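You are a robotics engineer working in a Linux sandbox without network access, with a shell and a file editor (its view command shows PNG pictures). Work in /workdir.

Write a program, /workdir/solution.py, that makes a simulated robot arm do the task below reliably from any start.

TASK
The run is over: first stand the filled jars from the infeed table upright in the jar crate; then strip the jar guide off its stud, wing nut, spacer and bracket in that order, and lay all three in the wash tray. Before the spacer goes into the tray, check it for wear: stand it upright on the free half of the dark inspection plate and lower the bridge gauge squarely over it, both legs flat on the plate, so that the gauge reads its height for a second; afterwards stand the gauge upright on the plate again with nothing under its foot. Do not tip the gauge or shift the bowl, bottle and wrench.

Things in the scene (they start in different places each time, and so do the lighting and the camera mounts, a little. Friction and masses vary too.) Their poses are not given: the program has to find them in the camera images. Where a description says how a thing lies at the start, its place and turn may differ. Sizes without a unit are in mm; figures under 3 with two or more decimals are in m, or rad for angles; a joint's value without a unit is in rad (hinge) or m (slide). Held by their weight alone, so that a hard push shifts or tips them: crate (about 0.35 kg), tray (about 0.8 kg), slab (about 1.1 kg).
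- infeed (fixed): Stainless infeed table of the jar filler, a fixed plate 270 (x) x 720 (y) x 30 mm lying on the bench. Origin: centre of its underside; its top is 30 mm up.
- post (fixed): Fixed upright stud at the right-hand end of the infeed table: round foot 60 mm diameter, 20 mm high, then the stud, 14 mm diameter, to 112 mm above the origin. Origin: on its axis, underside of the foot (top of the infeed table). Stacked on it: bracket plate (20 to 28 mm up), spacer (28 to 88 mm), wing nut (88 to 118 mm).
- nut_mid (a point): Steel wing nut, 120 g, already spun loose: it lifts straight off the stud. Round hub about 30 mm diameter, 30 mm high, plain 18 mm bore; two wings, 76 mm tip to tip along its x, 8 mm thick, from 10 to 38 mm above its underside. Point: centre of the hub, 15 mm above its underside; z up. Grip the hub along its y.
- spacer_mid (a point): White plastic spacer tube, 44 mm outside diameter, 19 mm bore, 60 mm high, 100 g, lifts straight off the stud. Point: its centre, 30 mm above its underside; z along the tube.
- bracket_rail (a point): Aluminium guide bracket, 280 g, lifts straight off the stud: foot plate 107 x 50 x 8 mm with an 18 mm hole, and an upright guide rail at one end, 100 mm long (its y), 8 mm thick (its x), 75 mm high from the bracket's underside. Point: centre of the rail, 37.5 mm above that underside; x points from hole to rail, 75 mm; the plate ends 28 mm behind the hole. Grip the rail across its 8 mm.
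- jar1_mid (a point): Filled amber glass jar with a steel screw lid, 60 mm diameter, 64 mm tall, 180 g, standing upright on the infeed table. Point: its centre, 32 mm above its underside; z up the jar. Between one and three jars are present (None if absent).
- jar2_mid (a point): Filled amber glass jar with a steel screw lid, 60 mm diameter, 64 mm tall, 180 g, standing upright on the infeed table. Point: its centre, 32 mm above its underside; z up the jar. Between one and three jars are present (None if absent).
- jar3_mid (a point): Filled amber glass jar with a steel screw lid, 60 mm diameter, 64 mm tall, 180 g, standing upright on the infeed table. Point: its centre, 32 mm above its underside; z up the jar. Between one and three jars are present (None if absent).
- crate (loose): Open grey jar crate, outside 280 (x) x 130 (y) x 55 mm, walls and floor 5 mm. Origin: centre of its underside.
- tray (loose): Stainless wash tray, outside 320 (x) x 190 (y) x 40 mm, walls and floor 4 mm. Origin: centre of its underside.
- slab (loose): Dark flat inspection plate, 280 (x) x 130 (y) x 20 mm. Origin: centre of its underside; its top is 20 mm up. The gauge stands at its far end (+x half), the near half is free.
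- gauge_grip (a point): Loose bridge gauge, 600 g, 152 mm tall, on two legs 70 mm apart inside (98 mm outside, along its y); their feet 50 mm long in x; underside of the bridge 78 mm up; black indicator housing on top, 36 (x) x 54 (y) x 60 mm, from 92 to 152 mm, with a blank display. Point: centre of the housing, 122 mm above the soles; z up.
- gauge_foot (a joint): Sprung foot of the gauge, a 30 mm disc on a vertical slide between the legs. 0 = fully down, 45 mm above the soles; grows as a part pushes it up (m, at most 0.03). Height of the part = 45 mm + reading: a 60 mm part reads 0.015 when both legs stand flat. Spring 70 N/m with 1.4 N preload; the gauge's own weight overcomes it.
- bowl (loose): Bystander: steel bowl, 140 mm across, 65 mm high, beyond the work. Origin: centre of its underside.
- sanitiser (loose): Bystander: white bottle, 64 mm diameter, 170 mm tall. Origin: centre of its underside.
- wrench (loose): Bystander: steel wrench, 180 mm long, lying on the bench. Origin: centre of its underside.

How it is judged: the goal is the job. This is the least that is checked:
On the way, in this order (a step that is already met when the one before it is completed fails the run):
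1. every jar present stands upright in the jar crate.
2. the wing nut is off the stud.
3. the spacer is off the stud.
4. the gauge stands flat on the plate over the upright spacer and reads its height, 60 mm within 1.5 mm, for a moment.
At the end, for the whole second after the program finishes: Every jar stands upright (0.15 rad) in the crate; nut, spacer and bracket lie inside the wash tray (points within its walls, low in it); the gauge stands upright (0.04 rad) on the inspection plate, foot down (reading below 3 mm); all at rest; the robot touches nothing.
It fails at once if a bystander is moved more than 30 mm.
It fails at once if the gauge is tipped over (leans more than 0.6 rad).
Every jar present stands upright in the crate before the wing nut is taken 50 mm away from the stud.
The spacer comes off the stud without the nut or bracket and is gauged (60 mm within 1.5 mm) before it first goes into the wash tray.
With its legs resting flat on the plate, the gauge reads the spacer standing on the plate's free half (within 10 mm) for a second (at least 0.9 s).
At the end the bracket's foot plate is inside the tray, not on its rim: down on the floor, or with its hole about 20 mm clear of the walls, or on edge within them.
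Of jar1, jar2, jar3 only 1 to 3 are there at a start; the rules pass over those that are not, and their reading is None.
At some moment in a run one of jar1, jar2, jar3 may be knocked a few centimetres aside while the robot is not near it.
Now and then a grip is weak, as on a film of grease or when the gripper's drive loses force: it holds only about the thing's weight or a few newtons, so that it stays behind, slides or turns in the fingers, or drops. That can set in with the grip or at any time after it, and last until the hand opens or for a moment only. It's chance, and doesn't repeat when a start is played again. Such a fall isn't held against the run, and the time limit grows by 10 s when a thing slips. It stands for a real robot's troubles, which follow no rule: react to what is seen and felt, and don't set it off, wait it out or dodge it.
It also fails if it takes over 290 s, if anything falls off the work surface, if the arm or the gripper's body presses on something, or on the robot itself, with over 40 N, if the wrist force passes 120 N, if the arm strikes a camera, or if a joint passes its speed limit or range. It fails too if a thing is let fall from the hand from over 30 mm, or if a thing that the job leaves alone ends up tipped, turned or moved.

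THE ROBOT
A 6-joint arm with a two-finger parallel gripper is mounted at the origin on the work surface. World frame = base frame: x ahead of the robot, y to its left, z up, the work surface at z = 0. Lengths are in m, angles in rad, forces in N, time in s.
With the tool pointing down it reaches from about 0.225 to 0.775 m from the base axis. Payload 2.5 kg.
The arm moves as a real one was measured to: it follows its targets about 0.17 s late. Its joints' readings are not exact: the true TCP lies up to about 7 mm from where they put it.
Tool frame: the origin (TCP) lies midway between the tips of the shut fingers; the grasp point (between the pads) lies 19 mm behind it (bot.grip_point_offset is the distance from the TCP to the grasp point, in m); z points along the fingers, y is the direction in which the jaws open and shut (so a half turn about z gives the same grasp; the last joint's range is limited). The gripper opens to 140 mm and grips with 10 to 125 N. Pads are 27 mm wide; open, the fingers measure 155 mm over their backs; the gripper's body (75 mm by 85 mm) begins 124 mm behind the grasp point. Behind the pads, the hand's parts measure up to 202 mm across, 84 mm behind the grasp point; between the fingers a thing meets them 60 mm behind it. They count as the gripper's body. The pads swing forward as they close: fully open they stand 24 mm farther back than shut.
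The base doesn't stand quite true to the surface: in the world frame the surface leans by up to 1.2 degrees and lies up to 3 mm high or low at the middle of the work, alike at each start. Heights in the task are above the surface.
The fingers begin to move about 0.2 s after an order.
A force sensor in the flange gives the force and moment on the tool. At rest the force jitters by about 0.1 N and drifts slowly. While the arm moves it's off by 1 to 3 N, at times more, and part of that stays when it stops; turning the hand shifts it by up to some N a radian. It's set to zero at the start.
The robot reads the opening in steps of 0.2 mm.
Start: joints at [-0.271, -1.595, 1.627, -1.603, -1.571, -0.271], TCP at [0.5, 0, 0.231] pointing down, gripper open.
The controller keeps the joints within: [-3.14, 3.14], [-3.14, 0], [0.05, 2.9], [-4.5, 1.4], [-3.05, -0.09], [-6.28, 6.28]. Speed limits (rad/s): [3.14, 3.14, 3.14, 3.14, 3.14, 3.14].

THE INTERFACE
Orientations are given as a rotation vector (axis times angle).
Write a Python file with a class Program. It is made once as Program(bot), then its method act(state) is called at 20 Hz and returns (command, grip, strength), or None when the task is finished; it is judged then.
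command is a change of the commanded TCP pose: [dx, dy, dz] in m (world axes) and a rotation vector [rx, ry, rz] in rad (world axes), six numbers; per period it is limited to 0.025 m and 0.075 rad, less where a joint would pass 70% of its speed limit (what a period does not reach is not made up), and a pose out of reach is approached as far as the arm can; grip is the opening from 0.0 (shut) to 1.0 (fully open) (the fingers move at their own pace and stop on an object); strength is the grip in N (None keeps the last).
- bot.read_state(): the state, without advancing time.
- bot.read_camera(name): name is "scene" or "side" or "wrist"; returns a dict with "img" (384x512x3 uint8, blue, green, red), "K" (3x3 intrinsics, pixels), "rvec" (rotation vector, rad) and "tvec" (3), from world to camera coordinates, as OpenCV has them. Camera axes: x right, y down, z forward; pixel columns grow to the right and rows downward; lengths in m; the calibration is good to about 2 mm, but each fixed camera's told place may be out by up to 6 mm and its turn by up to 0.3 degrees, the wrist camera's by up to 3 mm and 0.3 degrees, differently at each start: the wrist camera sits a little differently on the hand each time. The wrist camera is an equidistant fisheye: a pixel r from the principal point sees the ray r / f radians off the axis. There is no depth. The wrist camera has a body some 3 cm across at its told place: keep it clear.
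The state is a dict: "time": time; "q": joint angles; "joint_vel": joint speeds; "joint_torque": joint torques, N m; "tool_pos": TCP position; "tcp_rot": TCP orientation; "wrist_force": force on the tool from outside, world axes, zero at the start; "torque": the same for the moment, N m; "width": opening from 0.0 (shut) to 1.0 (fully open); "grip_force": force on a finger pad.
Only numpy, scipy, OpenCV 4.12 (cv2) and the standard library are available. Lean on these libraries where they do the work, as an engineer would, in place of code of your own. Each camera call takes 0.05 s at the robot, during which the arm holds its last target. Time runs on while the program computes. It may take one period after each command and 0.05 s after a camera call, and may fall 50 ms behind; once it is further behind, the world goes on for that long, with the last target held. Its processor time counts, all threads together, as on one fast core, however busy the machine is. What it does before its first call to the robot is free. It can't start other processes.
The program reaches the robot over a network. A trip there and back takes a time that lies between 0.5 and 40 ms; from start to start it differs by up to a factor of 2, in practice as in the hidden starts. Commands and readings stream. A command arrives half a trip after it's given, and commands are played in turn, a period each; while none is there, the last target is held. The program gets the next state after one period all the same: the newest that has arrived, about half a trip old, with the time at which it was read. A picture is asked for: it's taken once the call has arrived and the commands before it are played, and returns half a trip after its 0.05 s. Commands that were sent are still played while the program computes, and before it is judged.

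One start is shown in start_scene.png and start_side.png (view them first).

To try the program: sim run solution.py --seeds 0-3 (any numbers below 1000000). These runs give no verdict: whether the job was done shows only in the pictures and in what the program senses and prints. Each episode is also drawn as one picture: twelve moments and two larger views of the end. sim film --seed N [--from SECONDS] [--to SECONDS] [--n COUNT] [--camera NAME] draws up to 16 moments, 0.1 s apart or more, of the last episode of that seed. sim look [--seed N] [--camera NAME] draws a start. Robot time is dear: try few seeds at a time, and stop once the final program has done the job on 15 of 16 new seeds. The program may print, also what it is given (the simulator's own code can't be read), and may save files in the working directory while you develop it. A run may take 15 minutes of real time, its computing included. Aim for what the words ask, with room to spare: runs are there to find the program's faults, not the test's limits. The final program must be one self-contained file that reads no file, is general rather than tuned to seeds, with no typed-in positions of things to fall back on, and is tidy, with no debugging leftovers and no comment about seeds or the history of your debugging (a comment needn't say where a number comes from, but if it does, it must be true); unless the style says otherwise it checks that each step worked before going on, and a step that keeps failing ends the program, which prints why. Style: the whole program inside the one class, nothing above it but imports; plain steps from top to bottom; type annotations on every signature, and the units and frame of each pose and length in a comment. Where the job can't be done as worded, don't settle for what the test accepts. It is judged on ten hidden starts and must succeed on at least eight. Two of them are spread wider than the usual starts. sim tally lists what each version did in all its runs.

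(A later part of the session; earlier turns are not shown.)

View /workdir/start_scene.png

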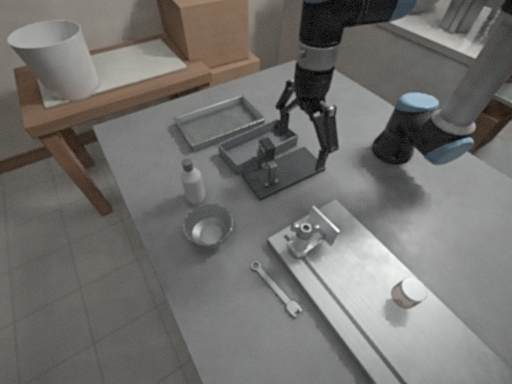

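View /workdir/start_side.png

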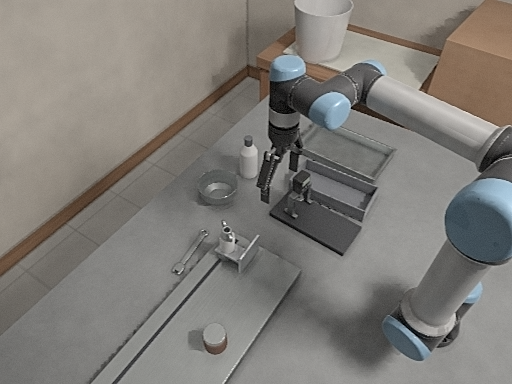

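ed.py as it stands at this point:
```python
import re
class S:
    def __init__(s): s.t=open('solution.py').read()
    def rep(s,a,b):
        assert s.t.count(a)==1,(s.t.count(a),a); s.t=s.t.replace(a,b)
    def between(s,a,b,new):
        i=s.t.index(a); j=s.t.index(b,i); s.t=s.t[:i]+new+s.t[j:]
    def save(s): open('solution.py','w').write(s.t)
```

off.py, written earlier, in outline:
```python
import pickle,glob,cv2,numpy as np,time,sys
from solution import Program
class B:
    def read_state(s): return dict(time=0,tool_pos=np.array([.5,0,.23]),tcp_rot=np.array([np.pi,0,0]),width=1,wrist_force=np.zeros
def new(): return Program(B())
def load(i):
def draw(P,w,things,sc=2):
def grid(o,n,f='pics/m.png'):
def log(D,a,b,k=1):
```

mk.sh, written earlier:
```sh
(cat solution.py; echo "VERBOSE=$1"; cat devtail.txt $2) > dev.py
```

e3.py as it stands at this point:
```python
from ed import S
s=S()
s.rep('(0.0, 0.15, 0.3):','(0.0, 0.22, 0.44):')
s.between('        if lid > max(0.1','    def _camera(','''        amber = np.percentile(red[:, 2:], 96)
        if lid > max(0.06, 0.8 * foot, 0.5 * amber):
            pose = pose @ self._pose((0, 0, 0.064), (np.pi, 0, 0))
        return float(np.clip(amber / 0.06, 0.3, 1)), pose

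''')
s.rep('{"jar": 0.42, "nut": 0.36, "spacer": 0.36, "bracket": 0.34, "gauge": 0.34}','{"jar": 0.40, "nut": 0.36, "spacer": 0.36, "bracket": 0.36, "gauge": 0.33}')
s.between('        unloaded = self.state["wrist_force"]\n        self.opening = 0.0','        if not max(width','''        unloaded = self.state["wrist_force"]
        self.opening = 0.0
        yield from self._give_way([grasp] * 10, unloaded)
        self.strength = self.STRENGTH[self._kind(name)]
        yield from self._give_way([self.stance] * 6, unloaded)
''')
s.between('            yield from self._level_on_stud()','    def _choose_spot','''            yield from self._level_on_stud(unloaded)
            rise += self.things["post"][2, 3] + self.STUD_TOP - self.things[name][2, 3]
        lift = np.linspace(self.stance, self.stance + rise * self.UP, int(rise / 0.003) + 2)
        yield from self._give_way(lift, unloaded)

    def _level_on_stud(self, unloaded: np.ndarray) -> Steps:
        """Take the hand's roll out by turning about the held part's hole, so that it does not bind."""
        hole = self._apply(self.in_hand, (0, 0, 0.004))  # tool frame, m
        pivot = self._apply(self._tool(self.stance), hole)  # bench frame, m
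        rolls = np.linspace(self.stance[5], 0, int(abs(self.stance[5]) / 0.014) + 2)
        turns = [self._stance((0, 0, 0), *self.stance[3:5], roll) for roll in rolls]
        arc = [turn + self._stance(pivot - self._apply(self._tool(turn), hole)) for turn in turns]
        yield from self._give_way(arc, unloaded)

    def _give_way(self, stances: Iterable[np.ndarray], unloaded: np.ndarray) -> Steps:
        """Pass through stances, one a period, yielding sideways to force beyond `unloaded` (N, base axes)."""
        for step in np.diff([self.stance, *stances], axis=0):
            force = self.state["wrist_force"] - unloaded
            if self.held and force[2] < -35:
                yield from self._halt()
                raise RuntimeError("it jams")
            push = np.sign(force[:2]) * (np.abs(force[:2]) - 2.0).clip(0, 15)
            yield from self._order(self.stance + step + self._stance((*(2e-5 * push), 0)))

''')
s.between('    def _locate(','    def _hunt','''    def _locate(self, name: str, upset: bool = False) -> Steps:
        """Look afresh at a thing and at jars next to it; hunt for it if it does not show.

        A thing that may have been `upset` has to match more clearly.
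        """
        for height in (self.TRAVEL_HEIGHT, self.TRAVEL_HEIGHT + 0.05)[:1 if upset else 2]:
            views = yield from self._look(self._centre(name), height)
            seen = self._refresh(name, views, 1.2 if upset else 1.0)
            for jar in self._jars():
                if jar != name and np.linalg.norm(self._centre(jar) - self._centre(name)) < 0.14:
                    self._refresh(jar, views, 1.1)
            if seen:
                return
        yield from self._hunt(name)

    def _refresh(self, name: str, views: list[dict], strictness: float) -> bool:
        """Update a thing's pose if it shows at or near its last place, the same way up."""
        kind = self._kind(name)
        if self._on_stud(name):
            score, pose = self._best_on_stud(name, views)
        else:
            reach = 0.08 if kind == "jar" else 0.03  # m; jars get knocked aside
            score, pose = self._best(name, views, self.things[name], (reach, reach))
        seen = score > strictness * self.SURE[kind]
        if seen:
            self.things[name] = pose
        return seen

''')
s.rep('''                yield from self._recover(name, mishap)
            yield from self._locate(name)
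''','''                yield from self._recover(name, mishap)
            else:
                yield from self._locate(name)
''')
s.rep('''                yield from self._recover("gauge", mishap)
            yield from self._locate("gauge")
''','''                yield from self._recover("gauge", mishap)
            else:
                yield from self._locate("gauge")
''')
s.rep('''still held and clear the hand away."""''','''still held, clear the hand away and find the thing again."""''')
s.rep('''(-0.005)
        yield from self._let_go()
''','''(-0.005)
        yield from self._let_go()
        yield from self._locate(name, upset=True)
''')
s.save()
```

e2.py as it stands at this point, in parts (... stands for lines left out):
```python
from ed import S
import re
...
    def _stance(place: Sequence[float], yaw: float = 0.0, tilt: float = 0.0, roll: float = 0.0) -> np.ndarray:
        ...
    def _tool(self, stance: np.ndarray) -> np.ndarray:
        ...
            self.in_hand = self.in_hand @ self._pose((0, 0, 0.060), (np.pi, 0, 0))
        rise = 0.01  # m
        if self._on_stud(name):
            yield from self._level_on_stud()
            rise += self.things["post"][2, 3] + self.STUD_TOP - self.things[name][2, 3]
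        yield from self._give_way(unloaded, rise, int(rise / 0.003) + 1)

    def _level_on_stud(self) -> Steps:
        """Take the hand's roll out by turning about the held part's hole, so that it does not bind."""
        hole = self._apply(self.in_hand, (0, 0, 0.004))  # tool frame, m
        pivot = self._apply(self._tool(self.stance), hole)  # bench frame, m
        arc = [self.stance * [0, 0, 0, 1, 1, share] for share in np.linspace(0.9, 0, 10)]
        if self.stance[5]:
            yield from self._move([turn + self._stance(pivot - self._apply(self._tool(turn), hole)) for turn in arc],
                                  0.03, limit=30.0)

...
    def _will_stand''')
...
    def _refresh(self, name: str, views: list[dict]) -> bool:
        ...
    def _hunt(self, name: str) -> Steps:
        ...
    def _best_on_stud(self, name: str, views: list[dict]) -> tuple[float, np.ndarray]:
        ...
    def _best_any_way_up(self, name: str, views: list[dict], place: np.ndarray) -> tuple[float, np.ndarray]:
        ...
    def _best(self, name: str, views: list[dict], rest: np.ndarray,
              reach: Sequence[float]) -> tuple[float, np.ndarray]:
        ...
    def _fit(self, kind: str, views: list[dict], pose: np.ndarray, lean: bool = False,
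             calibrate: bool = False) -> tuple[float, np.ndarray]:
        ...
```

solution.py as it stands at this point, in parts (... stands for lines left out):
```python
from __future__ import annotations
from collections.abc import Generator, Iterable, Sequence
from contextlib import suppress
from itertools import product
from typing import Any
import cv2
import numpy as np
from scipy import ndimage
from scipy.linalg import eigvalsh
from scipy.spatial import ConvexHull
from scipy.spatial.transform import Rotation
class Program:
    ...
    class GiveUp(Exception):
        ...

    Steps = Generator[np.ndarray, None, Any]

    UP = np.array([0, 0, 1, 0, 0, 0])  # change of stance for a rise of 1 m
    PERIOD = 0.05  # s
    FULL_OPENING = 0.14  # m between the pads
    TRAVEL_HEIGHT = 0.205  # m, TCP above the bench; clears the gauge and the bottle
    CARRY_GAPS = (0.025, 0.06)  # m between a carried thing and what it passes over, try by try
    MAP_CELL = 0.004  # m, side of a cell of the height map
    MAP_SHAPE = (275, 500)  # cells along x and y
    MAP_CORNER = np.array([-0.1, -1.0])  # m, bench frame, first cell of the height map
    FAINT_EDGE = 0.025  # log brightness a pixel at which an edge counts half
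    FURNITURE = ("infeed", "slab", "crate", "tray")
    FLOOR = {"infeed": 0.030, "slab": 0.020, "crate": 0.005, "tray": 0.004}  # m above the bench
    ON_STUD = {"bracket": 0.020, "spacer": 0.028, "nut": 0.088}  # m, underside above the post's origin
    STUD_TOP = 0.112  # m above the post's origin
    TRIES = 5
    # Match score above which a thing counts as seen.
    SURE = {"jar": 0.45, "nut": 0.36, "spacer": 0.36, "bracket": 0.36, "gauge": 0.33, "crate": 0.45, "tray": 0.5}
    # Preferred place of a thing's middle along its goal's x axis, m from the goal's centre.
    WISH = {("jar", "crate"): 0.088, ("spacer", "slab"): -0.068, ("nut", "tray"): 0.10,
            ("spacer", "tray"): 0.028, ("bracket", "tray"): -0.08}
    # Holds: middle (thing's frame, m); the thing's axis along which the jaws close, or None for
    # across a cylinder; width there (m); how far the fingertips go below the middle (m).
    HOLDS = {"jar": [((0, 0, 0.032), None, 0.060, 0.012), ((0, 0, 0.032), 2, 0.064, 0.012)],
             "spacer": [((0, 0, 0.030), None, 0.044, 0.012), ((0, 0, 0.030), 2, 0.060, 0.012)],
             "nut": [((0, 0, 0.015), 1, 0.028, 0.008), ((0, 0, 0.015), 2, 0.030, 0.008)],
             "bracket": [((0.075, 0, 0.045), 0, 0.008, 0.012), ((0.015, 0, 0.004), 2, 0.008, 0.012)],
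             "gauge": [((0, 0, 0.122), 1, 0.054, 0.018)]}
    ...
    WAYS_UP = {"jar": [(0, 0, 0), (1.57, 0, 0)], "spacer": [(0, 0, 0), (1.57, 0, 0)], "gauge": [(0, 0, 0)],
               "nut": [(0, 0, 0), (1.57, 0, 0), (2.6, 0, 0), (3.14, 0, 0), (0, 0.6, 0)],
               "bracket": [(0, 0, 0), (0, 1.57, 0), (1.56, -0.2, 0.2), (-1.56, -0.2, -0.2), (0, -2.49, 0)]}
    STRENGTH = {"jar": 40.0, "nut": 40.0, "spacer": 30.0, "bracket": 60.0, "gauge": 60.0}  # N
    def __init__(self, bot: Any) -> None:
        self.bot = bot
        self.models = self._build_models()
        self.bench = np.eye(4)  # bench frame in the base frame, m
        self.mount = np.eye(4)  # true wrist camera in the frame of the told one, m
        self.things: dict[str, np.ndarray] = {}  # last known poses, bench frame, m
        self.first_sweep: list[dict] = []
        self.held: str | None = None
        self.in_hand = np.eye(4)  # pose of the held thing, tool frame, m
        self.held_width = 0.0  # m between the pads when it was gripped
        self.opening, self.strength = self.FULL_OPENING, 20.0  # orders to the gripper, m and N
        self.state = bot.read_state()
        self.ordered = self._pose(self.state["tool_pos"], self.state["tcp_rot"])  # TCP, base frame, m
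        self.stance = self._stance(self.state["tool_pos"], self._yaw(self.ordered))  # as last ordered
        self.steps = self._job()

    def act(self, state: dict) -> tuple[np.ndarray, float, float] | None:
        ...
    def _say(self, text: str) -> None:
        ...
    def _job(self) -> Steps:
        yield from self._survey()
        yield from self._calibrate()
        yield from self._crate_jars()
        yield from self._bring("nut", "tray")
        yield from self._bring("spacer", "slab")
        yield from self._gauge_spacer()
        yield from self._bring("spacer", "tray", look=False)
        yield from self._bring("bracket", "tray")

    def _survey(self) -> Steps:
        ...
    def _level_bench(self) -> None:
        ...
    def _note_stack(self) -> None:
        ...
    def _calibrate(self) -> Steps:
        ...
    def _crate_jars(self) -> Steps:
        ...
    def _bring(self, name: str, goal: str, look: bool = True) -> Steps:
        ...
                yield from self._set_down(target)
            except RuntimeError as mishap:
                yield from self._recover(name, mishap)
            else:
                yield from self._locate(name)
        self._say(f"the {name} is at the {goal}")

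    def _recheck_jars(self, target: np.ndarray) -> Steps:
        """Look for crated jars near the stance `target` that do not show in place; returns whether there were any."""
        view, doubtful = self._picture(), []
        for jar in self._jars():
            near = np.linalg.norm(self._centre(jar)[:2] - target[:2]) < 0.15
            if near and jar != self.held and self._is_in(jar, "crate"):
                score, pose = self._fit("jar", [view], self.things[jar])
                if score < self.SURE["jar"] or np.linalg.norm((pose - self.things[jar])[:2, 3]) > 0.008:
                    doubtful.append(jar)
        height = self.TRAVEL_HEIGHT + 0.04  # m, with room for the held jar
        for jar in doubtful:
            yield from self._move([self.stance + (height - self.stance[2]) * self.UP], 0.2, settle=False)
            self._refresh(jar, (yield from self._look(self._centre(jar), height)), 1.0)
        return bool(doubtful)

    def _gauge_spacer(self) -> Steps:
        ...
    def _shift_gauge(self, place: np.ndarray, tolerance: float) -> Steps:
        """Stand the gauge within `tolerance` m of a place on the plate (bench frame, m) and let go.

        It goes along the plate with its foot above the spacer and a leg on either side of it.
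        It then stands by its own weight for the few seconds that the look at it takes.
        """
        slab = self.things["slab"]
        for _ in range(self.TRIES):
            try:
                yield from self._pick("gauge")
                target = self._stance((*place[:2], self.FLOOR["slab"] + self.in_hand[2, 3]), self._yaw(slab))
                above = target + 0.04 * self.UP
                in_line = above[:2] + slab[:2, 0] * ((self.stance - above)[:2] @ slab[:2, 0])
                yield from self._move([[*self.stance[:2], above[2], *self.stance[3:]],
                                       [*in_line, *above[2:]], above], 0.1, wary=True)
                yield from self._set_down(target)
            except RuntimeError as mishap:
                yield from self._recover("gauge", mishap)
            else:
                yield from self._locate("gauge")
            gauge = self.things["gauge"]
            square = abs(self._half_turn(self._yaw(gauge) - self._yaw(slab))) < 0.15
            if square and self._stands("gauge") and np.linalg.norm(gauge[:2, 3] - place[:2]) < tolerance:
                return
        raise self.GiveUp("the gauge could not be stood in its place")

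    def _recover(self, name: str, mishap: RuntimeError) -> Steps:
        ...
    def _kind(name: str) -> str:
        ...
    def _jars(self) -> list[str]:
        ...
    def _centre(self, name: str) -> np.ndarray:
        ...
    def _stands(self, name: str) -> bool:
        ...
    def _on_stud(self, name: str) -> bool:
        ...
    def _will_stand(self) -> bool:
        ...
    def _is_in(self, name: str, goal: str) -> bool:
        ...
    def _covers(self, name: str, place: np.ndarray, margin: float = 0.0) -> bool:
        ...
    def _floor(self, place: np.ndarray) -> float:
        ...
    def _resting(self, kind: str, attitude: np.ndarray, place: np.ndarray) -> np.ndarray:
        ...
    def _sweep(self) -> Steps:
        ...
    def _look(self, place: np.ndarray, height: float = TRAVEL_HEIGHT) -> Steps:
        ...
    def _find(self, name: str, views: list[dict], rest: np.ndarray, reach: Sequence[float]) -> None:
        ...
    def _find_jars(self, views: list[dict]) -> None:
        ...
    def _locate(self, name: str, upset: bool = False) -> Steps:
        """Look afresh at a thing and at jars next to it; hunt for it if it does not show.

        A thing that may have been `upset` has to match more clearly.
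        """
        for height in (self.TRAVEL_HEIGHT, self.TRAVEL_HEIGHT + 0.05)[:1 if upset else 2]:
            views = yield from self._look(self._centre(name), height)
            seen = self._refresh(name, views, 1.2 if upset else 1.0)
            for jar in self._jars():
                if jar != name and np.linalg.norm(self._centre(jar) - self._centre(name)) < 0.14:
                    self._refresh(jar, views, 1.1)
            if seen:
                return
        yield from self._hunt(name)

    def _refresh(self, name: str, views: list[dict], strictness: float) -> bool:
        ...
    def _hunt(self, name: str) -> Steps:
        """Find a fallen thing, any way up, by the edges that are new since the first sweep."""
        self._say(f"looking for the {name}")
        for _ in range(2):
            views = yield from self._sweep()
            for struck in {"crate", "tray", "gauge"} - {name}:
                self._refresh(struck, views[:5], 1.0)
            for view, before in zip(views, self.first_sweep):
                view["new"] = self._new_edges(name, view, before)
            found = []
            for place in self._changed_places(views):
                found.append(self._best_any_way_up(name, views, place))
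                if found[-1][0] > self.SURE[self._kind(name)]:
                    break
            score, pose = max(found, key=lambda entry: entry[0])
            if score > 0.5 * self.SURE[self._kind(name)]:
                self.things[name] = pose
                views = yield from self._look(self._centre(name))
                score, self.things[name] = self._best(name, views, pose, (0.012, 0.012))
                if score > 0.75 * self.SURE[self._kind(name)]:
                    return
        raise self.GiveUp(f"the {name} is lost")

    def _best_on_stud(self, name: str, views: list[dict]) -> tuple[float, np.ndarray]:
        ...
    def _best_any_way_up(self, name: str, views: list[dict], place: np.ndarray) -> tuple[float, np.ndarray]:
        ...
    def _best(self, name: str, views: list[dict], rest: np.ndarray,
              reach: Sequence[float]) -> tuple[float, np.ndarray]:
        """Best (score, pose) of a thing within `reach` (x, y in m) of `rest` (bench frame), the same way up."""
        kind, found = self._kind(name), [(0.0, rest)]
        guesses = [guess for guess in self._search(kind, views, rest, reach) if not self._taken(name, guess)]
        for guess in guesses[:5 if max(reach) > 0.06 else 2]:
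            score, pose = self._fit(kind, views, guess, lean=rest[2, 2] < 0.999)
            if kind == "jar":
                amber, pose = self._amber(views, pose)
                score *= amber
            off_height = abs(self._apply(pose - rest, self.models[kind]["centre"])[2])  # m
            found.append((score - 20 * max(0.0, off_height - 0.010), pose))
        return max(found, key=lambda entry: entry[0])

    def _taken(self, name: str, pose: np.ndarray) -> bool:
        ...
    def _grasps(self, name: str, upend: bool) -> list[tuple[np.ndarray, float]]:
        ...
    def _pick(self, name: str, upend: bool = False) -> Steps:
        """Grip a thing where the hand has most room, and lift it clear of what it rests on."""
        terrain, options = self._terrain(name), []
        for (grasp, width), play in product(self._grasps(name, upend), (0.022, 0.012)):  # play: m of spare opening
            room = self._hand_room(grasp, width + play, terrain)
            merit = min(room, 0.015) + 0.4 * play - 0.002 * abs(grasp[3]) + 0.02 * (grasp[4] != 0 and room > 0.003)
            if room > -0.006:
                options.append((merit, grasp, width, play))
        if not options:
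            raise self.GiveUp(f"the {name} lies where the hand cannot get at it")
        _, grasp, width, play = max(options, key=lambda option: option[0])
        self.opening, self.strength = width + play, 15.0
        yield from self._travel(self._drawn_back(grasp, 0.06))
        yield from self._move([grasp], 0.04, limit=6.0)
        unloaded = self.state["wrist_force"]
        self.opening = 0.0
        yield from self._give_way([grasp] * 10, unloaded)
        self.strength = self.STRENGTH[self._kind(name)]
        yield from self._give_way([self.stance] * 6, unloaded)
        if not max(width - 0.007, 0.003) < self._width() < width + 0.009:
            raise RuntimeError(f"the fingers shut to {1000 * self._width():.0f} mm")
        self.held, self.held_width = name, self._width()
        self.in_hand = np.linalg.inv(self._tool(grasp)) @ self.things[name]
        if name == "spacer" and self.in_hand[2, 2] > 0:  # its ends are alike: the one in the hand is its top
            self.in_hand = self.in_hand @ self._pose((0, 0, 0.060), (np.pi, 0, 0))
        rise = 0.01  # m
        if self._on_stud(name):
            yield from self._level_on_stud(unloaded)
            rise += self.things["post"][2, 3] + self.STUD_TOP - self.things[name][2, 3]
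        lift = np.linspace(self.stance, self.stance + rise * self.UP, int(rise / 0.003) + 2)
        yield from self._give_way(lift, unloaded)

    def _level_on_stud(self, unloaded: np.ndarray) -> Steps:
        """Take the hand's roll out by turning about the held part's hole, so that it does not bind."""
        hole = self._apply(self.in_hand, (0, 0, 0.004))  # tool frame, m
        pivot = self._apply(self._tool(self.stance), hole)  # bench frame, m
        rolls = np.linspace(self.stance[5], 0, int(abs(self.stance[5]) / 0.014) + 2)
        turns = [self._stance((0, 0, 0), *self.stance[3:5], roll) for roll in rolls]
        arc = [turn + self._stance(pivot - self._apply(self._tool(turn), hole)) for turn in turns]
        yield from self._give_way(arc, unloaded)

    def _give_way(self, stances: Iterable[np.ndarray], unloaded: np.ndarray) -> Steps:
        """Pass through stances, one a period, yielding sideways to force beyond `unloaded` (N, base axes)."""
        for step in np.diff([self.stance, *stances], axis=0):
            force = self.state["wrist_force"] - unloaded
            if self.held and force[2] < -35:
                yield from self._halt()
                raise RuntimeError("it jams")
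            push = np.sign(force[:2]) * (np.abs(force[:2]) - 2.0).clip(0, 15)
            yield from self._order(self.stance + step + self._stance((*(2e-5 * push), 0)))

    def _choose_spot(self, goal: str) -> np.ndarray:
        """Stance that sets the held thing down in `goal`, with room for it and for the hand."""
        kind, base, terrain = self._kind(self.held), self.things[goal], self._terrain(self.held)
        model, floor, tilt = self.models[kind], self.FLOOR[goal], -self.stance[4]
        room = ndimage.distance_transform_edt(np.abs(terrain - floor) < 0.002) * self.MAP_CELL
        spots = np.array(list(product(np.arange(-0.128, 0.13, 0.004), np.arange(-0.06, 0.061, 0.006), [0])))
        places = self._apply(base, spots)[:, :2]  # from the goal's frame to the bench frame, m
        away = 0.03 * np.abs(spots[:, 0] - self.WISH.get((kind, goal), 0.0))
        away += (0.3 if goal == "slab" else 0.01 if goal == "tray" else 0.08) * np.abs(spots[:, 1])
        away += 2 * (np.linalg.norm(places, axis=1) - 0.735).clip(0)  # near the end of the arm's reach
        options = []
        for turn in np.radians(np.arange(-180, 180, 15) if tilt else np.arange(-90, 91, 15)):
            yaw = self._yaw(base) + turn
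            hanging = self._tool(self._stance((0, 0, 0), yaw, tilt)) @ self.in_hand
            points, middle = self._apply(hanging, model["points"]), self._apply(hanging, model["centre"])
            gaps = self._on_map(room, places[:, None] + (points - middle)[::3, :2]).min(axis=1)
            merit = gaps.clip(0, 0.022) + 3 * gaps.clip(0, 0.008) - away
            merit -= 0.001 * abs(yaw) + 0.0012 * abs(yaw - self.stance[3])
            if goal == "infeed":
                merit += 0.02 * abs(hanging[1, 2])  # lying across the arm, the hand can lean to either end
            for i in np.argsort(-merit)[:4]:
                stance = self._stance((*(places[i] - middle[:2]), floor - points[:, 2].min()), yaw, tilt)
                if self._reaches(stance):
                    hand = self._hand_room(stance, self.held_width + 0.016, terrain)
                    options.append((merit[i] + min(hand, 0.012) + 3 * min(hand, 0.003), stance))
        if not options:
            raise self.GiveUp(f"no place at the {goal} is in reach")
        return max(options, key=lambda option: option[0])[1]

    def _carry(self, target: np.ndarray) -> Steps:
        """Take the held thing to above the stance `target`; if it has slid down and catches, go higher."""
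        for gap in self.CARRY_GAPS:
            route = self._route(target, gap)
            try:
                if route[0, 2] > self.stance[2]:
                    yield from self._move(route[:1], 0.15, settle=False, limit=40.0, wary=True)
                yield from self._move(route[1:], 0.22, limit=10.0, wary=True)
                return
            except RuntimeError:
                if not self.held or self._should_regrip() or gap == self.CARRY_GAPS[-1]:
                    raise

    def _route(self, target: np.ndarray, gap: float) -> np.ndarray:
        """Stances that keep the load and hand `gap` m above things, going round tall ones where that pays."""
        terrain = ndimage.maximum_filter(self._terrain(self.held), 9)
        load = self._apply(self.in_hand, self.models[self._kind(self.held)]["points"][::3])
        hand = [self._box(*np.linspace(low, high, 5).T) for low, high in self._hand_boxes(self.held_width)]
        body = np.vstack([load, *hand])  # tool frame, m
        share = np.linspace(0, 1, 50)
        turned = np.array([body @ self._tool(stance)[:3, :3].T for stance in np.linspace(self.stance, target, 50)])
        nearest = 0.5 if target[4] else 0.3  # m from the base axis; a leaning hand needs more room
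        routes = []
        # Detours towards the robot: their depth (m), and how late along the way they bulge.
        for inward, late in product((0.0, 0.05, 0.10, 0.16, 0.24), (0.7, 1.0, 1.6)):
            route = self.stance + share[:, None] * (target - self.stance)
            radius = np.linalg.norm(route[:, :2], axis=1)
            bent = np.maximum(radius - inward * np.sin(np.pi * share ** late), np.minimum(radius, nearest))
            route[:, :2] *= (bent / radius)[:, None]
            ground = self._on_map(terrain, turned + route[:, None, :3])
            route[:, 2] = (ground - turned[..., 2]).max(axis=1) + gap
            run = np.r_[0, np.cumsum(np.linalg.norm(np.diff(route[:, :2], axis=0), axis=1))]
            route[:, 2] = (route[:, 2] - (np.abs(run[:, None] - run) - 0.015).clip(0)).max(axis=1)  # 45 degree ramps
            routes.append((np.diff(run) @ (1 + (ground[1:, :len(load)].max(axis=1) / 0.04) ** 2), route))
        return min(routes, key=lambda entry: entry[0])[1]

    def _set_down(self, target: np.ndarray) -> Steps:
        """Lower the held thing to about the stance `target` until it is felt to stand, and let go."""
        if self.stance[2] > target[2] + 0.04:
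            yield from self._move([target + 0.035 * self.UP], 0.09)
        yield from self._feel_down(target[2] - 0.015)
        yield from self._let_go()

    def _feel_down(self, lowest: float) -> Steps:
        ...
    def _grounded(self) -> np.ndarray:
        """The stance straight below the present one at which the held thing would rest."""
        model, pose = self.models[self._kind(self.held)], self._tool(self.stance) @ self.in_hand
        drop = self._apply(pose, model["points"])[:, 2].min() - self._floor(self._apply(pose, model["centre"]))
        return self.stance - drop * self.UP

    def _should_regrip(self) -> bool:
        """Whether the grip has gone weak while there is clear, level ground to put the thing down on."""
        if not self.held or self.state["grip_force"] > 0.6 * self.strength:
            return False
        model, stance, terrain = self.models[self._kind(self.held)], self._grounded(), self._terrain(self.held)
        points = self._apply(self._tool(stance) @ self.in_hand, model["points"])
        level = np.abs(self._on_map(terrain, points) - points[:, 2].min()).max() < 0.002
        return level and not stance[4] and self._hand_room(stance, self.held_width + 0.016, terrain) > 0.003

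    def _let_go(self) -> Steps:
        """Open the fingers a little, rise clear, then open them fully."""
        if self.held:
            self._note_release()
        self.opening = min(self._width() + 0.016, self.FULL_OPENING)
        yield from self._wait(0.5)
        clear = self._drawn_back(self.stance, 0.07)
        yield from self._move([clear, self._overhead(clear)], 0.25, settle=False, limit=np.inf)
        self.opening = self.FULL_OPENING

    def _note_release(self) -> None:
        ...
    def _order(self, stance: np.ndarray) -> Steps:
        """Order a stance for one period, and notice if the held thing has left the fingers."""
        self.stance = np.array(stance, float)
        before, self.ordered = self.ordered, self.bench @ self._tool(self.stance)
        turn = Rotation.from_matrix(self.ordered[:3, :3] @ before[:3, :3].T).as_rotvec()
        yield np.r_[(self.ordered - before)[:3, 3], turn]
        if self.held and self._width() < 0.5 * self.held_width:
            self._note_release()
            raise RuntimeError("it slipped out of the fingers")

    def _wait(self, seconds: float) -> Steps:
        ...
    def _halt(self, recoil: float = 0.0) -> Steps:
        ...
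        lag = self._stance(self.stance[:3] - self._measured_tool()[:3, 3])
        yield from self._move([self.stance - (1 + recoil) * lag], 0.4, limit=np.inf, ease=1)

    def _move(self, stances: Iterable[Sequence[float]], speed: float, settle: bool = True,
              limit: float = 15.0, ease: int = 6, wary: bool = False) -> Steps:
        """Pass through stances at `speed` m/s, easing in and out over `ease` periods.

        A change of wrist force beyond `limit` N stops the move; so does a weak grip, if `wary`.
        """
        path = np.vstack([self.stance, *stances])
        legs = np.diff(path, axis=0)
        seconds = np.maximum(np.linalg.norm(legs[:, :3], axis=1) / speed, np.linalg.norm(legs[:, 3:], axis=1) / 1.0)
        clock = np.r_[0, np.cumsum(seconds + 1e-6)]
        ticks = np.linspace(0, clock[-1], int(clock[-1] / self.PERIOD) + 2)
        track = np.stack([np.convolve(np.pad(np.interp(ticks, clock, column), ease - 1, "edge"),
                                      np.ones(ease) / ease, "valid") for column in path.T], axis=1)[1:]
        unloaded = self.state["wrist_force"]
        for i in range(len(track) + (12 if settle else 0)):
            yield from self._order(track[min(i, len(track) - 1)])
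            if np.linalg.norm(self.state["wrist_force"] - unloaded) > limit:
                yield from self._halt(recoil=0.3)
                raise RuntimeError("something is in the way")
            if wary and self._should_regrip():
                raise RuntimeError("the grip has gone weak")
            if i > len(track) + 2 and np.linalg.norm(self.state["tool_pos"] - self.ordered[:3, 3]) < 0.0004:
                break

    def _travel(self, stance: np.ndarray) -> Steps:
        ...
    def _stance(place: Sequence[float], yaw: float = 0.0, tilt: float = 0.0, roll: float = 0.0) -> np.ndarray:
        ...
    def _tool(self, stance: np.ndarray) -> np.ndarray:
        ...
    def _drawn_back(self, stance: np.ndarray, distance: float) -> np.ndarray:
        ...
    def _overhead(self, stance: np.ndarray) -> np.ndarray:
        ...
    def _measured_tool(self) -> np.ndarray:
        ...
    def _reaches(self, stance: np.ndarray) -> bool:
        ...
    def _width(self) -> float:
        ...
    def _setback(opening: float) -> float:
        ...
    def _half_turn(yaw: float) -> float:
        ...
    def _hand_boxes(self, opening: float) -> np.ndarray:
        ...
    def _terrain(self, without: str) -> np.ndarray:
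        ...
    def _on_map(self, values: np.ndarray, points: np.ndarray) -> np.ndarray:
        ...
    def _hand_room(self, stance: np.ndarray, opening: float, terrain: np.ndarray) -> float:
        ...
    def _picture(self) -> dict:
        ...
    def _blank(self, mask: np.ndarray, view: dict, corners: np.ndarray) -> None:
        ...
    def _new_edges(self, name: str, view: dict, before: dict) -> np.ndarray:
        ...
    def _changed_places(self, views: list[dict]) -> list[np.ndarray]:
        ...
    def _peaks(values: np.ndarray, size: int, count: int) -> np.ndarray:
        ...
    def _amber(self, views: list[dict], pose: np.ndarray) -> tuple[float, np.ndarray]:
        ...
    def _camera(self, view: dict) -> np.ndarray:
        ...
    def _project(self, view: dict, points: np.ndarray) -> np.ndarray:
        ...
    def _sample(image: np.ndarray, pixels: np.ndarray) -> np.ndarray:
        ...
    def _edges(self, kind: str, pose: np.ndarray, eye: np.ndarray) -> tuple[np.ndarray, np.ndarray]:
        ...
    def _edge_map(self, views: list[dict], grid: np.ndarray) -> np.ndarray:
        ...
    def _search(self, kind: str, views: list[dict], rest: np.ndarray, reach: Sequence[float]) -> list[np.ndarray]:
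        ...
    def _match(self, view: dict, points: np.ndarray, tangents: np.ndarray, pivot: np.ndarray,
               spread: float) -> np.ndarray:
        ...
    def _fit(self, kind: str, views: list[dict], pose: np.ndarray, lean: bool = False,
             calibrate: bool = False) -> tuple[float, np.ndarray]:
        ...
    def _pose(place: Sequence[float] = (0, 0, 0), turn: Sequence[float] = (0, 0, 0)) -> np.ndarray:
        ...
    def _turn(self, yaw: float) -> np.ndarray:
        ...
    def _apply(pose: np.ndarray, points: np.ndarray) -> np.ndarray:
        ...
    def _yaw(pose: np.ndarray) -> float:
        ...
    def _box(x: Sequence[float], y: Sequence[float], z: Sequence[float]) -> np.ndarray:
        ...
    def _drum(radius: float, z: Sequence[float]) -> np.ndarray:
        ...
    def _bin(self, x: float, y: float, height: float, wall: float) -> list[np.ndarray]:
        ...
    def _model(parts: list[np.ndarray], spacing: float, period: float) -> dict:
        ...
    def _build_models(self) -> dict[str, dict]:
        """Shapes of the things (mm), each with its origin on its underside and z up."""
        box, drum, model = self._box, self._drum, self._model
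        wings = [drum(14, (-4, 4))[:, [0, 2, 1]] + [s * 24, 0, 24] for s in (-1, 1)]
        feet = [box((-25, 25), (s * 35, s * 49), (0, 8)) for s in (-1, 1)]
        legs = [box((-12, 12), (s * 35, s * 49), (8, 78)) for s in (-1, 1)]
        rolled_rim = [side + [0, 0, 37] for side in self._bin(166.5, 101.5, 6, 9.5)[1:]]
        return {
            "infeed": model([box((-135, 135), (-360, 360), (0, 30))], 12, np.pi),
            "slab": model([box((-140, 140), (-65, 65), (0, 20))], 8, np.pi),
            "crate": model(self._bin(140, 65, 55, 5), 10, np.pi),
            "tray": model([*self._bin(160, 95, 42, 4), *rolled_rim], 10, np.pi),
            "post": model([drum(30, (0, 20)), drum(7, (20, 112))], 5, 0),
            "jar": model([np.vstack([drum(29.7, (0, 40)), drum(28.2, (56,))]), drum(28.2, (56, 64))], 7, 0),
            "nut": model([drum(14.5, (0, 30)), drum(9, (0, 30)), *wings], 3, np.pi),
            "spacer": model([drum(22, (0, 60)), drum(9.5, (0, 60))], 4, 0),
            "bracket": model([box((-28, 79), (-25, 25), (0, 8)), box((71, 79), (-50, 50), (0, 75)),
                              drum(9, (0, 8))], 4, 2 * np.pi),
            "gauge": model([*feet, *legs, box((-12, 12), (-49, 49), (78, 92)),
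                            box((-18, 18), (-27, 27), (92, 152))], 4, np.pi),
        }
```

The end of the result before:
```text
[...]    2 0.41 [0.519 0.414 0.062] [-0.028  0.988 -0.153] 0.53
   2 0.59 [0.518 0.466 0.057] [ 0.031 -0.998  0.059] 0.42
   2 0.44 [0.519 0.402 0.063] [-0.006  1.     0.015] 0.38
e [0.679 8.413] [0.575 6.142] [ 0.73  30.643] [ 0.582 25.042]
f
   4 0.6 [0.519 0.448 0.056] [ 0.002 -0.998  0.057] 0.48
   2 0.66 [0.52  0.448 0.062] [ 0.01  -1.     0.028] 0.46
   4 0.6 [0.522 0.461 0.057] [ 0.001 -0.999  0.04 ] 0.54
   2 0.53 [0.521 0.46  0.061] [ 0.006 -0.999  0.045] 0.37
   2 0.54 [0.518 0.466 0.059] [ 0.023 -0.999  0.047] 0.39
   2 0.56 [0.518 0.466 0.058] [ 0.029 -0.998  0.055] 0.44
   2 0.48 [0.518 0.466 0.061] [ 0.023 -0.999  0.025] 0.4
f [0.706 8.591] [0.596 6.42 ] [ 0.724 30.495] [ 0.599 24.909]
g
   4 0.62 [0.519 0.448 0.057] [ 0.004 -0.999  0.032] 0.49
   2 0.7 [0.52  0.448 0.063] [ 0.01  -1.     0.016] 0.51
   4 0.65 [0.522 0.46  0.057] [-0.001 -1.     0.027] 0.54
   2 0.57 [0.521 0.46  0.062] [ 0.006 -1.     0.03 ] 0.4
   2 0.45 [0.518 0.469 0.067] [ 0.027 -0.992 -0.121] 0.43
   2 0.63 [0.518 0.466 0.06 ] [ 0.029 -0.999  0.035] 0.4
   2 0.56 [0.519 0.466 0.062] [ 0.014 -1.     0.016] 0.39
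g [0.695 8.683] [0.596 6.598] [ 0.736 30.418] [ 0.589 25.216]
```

```bash
cd /workdir; python3 - <<'E'
from ed import S
s=S()
s.rep('drum(29.7, (0, 40)), drum(28.2, (56,))]), drum(28.2, (56, 64))','drum(29.5, (0, 44)), drum(28, (51,))]), drum(28, (51, 64))')
s.rep('''        for guess in guesses[:5 if max(reach) > 0.06 else 2]:
''','''        guesses = guesses[:5 if max(reach) > 0.06 else 2]
        if kind == "jar" and abs(rest[2, 2]) < 0.5:  # the lid may be at either end of the glass
            guesses += [guess @ self._pose((0, 0, 0.051), (np.pi, 0, 0)) for guess in guesses]
        for guess in guesses:
''')
# weak grip is latched
s.rep('''        self.opening, self.strength = self.FULL''','''        self.weakened = False  # whether the pad force has sagged during this grip
        self.unloaded = np.zeros(3)  # wrist force just before this grip, base axes, N
        self.opening, self.strength = self.FULL''')
s.between('        unloaded = self.state["wrist_force"]\n        self.opening = 0.0','        if not max(width','''        self.unloaded, self.weakened, self.opening = self.state["wrist_force"], False, 0.0
        yield from self._give_way([grasp] * 10)
        self.strength = self.STRENGTH[self._kind(name)]
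        yield from self._give_way([self.stance] * 6)
''')
s.rep('self._level_on_stud(unloaded)','self._level_on_stud()')
s.rep('''        lift = np.linspace(self.stance, self.stance + rise * self.UP, int(rise / 0.003) + 2)
        yield from self._give_way(lift, unloaded)''','''        yield from self._give_way(np.linspace(self.stance, self.stance + rise * self.UP, int(rise / 0.003) + 2))''')
s.rep('_level_on_stud(self, unloaded: np.ndarray)','_level_on_stud(self)')
s.rep('(arc, unloaded)','(arc)')
s.between('    def _give_way','            push = np.sign','''    def _give_way(self, stances: Iterable[np.ndarray]) -> Steps:
        """Pass through stances, one a period, while gripping and lifting, yielding to sideways force."""
        for step in np.diff([self.stance, *stances], axis=0):
            force = self.state["wrist_force"] - self.unloaded
            if self.held and force[2] < -35:
                yield from self._halt()
                raise RuntimeError("it jams")
            if self._should_regrip():
                raise RuntimeError("the grip has gone weak")
''')
s.between('        """The stance straight below','    def _let_go','''        """The stance straight below the present one at which the held thing would rest."""
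        model, pose = self.models[self._kind(self.held)], self._tool(self.stance) @ self.in_hand
        if self._still_threaded():
            return self.stance - (pose - self.things[self.held])[2, 3] * self.UP
        drop = self._apply(pose, model["points"])[:, 2].min() - self._floor(self._apply(pose, model["centre"]))
        return self.stance - drop * self.UP

    def _still_threaded(self) -> bool:
        """Whether the stud still runs through the held part."""
        offset = (self._tool(self.stance) @ self.in_hand - self.things["post"])[:3, 3]  # bench axes, m
        return self._on_stud(self.held) and np.linalg.norm(offset[:2]) < 0.015 and offset[2] < self.STUD_TOP

    def _should_regrip(self) -> bool:
        """Whether the grip has gone weak, and the thing can go back down its stud or on clear, level ground."""
        if not self.held or not self.weakened:
            return False
        if self._still_threaded():
            return True
        model, stance, terrain = self.models[self._kind(self.held)], self._grounded(), self._terrain(self.held)
        points = self._apply(self._tool(stance) @ self.in_hand, model["points"])
        level = np.abs(self._on_map(terrain, points) - points[:, 2].min()).max() < 0.002
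        return level and not stance[4] and self._hand_room(stance, self.held_width + 0.016, terrain) > 0.003

''')
s.rep('''        if self.held and self._width() <''','''        if self.held and self.state["grip_force"] < 0.6 * self.strength:
            self.weakened = True
        if self.held and self._width() <''')
s.rep('and notice if the held thing has left the fingers','and notice if the grip weakens or loses its thing')
s.rep('if self.stance[2] > target[2] + 0.04:','if self.stance[2] > target[2] + 0.04 and not self.weakened:')
# torque guard
s.rep('''        A change of wrist force beyond `limit` N stops the move; so does a weak grip, if `wary`.''','''        A change of wrist force beyond `limit` N or of moment beyond `twist` N m stops the move;
        so does a weak grip, if `wary`.''')
s.rep('limit: float = 15.0, ease','limit: float = 15.0, twist: float = np.inf, ease')
s.rep('''        unloaded = self.state["wrist_force"]
        for i in''','''        force, moment = self.state["wrist_force"], self.state["torque"]
        for i in''')
s.rep('''            if np.linalg.norm(self.state["wrist_force"] - unloaded) > limit:''','''            pushed = np.linalg.norm(self.state["wrist_force"] - force) > limit
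            if pushed or np.linalg.norm(self.state["torque"] - moment) > twist:''')
s.rep('''        for gap in self.CARRY_GAPS:
''','''        twist = np.inf if target[4] or self.stance[5] else 0.8  # N m; a hand that leans over changes the moment itself
        for gap in self.CARRY_GAPS:
''')
s.rep('or self.stance[5] else 0.8  # N m; a hand that leans over changes the moment itself','or abs(self.stance[5]) > 0.05 else 0.8  # N m; leaning changes the moment too')
s.rep('0.22, limit=10.0, wary=True)','0.22, limit=12.0, twist=twist, wary=True)')
s.rep('CARRY_GAPS = (0.025, 0.06)','CARRY_GAPS = (0.03, 0.07, 0.10)')
s.rep('''            route[:, 2] = (ground - turned[..., 2]).max(axis=1) + gap
''','''            touching = (ground - turned[..., 2]).max(axis=1)  # TCP heights, m
''')
s.rep('(route[:, 2] - (np.abs','(touching + gap - (np.abs')
s.rep('''            routes.append((np.diff(run) @ (1 + (ground[1:, :len(load)].max(axis=1) / 0.04) ** 2), route))''','''            underside = touching + turned[:, :len(load), 2].min(axis=1)  # of the load, m
            routes.append((np.diff(run) @ (1 + (underside[1:] / 0.04) ** 2), route))''')
s.rep('''.max(axis=1)  # 45 degree ramps''','''.max(axis=1)  # ramps''')
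# gauge
s.rep('''                yield from self._move([[*self.stance[:2], above[2], *self.stance[3:]],
                                       [*in_line, *above[2:]], above], 0.1, wary=True)
''','''                yield from self._move([self.stance + (above - self.stance) * self.UP], 0.1, wary=True)
                if (self.unloaded - self.state["wrist_force"])[2] < 2.5:  # N
                    raise RuntimeError("its weight is not felt")
                yield from self._move([[*in_line, *above[2:]], above], 0.1, limit=3.5, twist=0.8, wary=True)
''')
# re-laying
s.rep('''                merit += 0.02 * abs(hanging[1, 2])  # lying across the arm, the hand can lean to either end''','''                merit -= 0.06 * np.abs(places @ hanging[:2, 2])  # lying across the arm, either end can be reached''')
s.rep('''("bracket", "tray"): -0.08}''','''("bracket", "tray"): -0.08,
            ("jar", "infeed"): -0.07, ("spacer", "infeed"): -0.07}''')
# checks
s.rep('''        yield from self._bring("bracket", "tray")
''','''        yield from self._bring("bracket", "tray")
        yield from self._inspect("tray", ["nut", "spacer", "bracket"])
''')
s.rep('''        yield from self._crate_jars()
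''','''        yield from self._crate_jars()
        yield from self._inspect("crate", self._jars())
''')
s.rep('''    def _recheck_jars''','''    def _inspect(self, goal: str, names: list[str]) -> Steps:
        """See a container and its contents together, and put right whatever is not in it."""
        views = yield from self._look(self._centre(goal), 0.3)
        self._find(goal, views, self.things[goal], (0.04, 0.04))
        for name in [name for name in names if not (self._refresh(name, views, 0.8) and self._is_in(name, goal))]:
            yield from self._bring(name, goal)

    def _recheck_jars''')
s.rep('''            for struck in {"crate", "tray", "gauge"} - {name}:
''','''            for struck in ("crate", "tray", "gauge"):
''')
s.rep('''            seen = self._refresh(name, views, 1.2''','''            for struck in ("crate", "tray"):
                if upset and self._covers(struck, self._centre(name), 0.08):
                    self._refresh(struck, views, 1.0)
            seen = self._refresh(name, views, 1.2''')
s.save()
E
cat > t9.py <<'E'
from off import *
for f in sorted(glob.glob('d/r_*.pkl'),key=__import__('os').path.getmtime)[-int(sys.argv[1]):]:
    L=pickle.load(open(f,'rb'))['L']; ev=[];last=-9
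    for st,s,h,o,g,stack in L:
        if h and st['grip_force']<.75*g:
            if st['time']-last>1: ev.append('%s %.1f %s g%.0f'%(h,st['time'],stack[-3],st['grip_force']))
            last=st['time']
    print(f,ev)
E
python3 t9.py 30; sh mk.sh 1;  time sim run dev.py --seeds 8,12,13,14,15,16,17,18 > a.log;  grep -v ' best\|let go\| is at the\|mount' a.log
```

```text
d/r_16474412.pkl []
d/r_16474411.pkl []
d/r_18561300.pkl []
d/r_18561198.pkl []
d/r_18561237.pkl []
d/r_18561194.pkl ['spacer 143.8 _pick g9']
d/r_19355571.pkl []
d/r_19355621.pkl []
d/r_19355330.pkl []
d/r_19355474.pkl []
d/r_20061597.pkl []
d/r_20061506.pkl []
d/r_20061476.pkl ['nut 94.4 _carry g19']
d/r_20061415.pkl ['jar2 63.7 _pick g19', 'bracket 168.1 _level_on_stud g32']
d/r_20790528.pkl ['jar1 30.3 _carry g0']
d/r_20790511.pkl ['jar1 30.1 _recover g0', 'nut 46.8 _carry g0']
d/r_20912062.pkl ['spacer 66.9 _level_on_stud g7', 'spacer 69.8 _carry g0']
d/r_20911847.pkl ['spacer 77.6 _carry g0']
d/r_21183887.pkl ['nut 85.0 _pick g22', 'spacer 121.2 _level_on_stud g11']
d/r_21183555.pkl ['jar1 91.1 _carry g17', 'spacer 134.5 _recover g0', 'spacer 156.2 _pick g20', 'spacer 215.3 _pick g5']
d/r_21669784.pkl ['nut 50.1 _carry g0', 'gauge 116.5 _shift_gauge g0', 'bracket 202.3 _carry g0']
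d/r_21669716.pkl ['nut 49.5 _carry g0', 'spacer 93.3 _level_on_stud g3', 'gauge 120.5 _shift_gauge g0', 'bracket 179.8 _carry g0']
seed 8: ran (181.02 s, 8.48 s of it while the program computed)
  peaks (forces smoothed over 0.04 s; joint_speed as a share of its limit): {'wrist_N': 15.58, 'joint_speed': 0.42}
  printed:
    id 22430975
     136.4 s  the spacer is gauged
     179.1 s  job done
seed 12: ran (200.62 s, 8.5 s of it while the program computed)
  peaks (forces smoothed over 0.04 s; joint_speed as a share of its limit): {'wrist_N': 17.27, 'joint_speed': 0.44}
  printed:
    id 22431147
     159.4 s  the spacer is gauged
     198.7 s  job done
seed 13: ran (166.95 s, 7.31 s of it while the program computed)
  peaks (forces smoothed over 0.04 s; joint_speed as a share of its limit): {'wrist_N': 20.0, 'joint_speed': 0.4}
  printed:
    id 22431067
     113.8 s  the spacer is gauged
     118.3 s  spacer: the grip has gone weak
     165.0 s  job done
seed 14: ran (210.92 s, 9.68 s of it while the program computed)
  peaks (forces smoothed over 0.04 s; joint_speed as a share of its limit): {'wrist_N': 20.87, 'joint_speed': 0.42}
  printed:
    id 22431054
     154.9 s  the spacer is gauged
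     179.5 s  bracket: the grip has gone weak
     208.9 s  job done
seed 15: ran (176.57 s, 6.08 s of it while the program computed)
  peaks (forces smoothed over 0.04 s; joint_speed as a share of its limit): {'wrist_N': 38.54, 'joint_speed': 0.43}
  printed:
    id 22797857
      26.6 s  jar1: the grip has gone weak
     114.0 s  gauge: the grip has gone weak
     134.0 s  the spacer is gauged
     174.6 s  job done
seed 16: ran (179.56 s, 7.52 s of it while the program computed)
  peaks (forces smoothed over 0.04 s; joint_speed as a share of its limit): {'wrist_N': 11.99, 'joint_speed': 0.42}
  printed:
    id 22802179
     137.1 s  the spacer is gauged
     177.6 s  job done
seed 17: ran (198.43 s, 8.0 s of it while the program computed)
  peaks (forces smoothed over 0.04 s; joint_speed as a share of its limit): {'wrist_N': 26.02, 'joint_speed': 0.43}
  printed:
    id 22861768
     156.3 s  the spacer is gauged
     162.9 s  spacer: the grip has gone weak
     196.5 s  job done
seed 18: ran (182.58 s, 7.3 s of it while the program computed)
  peaks (forces smoothed over 0.04 s; joint_speed as a share of its limit): {'wrist_N': 22.25, 'joint_speed': 0.42}
  printed:
    id 22880131
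     139.9 s  the spacer is gauged
     180.7 s  job done
seed 8 drawn, picture: /workdir/pics/film_46_8.png
seed 12 drawn, picture: /workdir/pics/film_46_12.png
seed 13 drawn, picture: /workdir/pics/film_46_13.png
seed 14 drawn, picture: /workdir/pics/film_46_14.png
seed 15 drawn, picture: /workdir/pics/film_46_15.png
seed 16 drawn, picture: /workdir/pics/film_46_16.png
seed 17 drawn, picture: /workdir/pics/film_46_17.png
seed 18 drawn, picture: /workdir/pics/film_46_18.png
8 run

real	14m24.296s
user	0m0.046s
sys	0m0.024s
```

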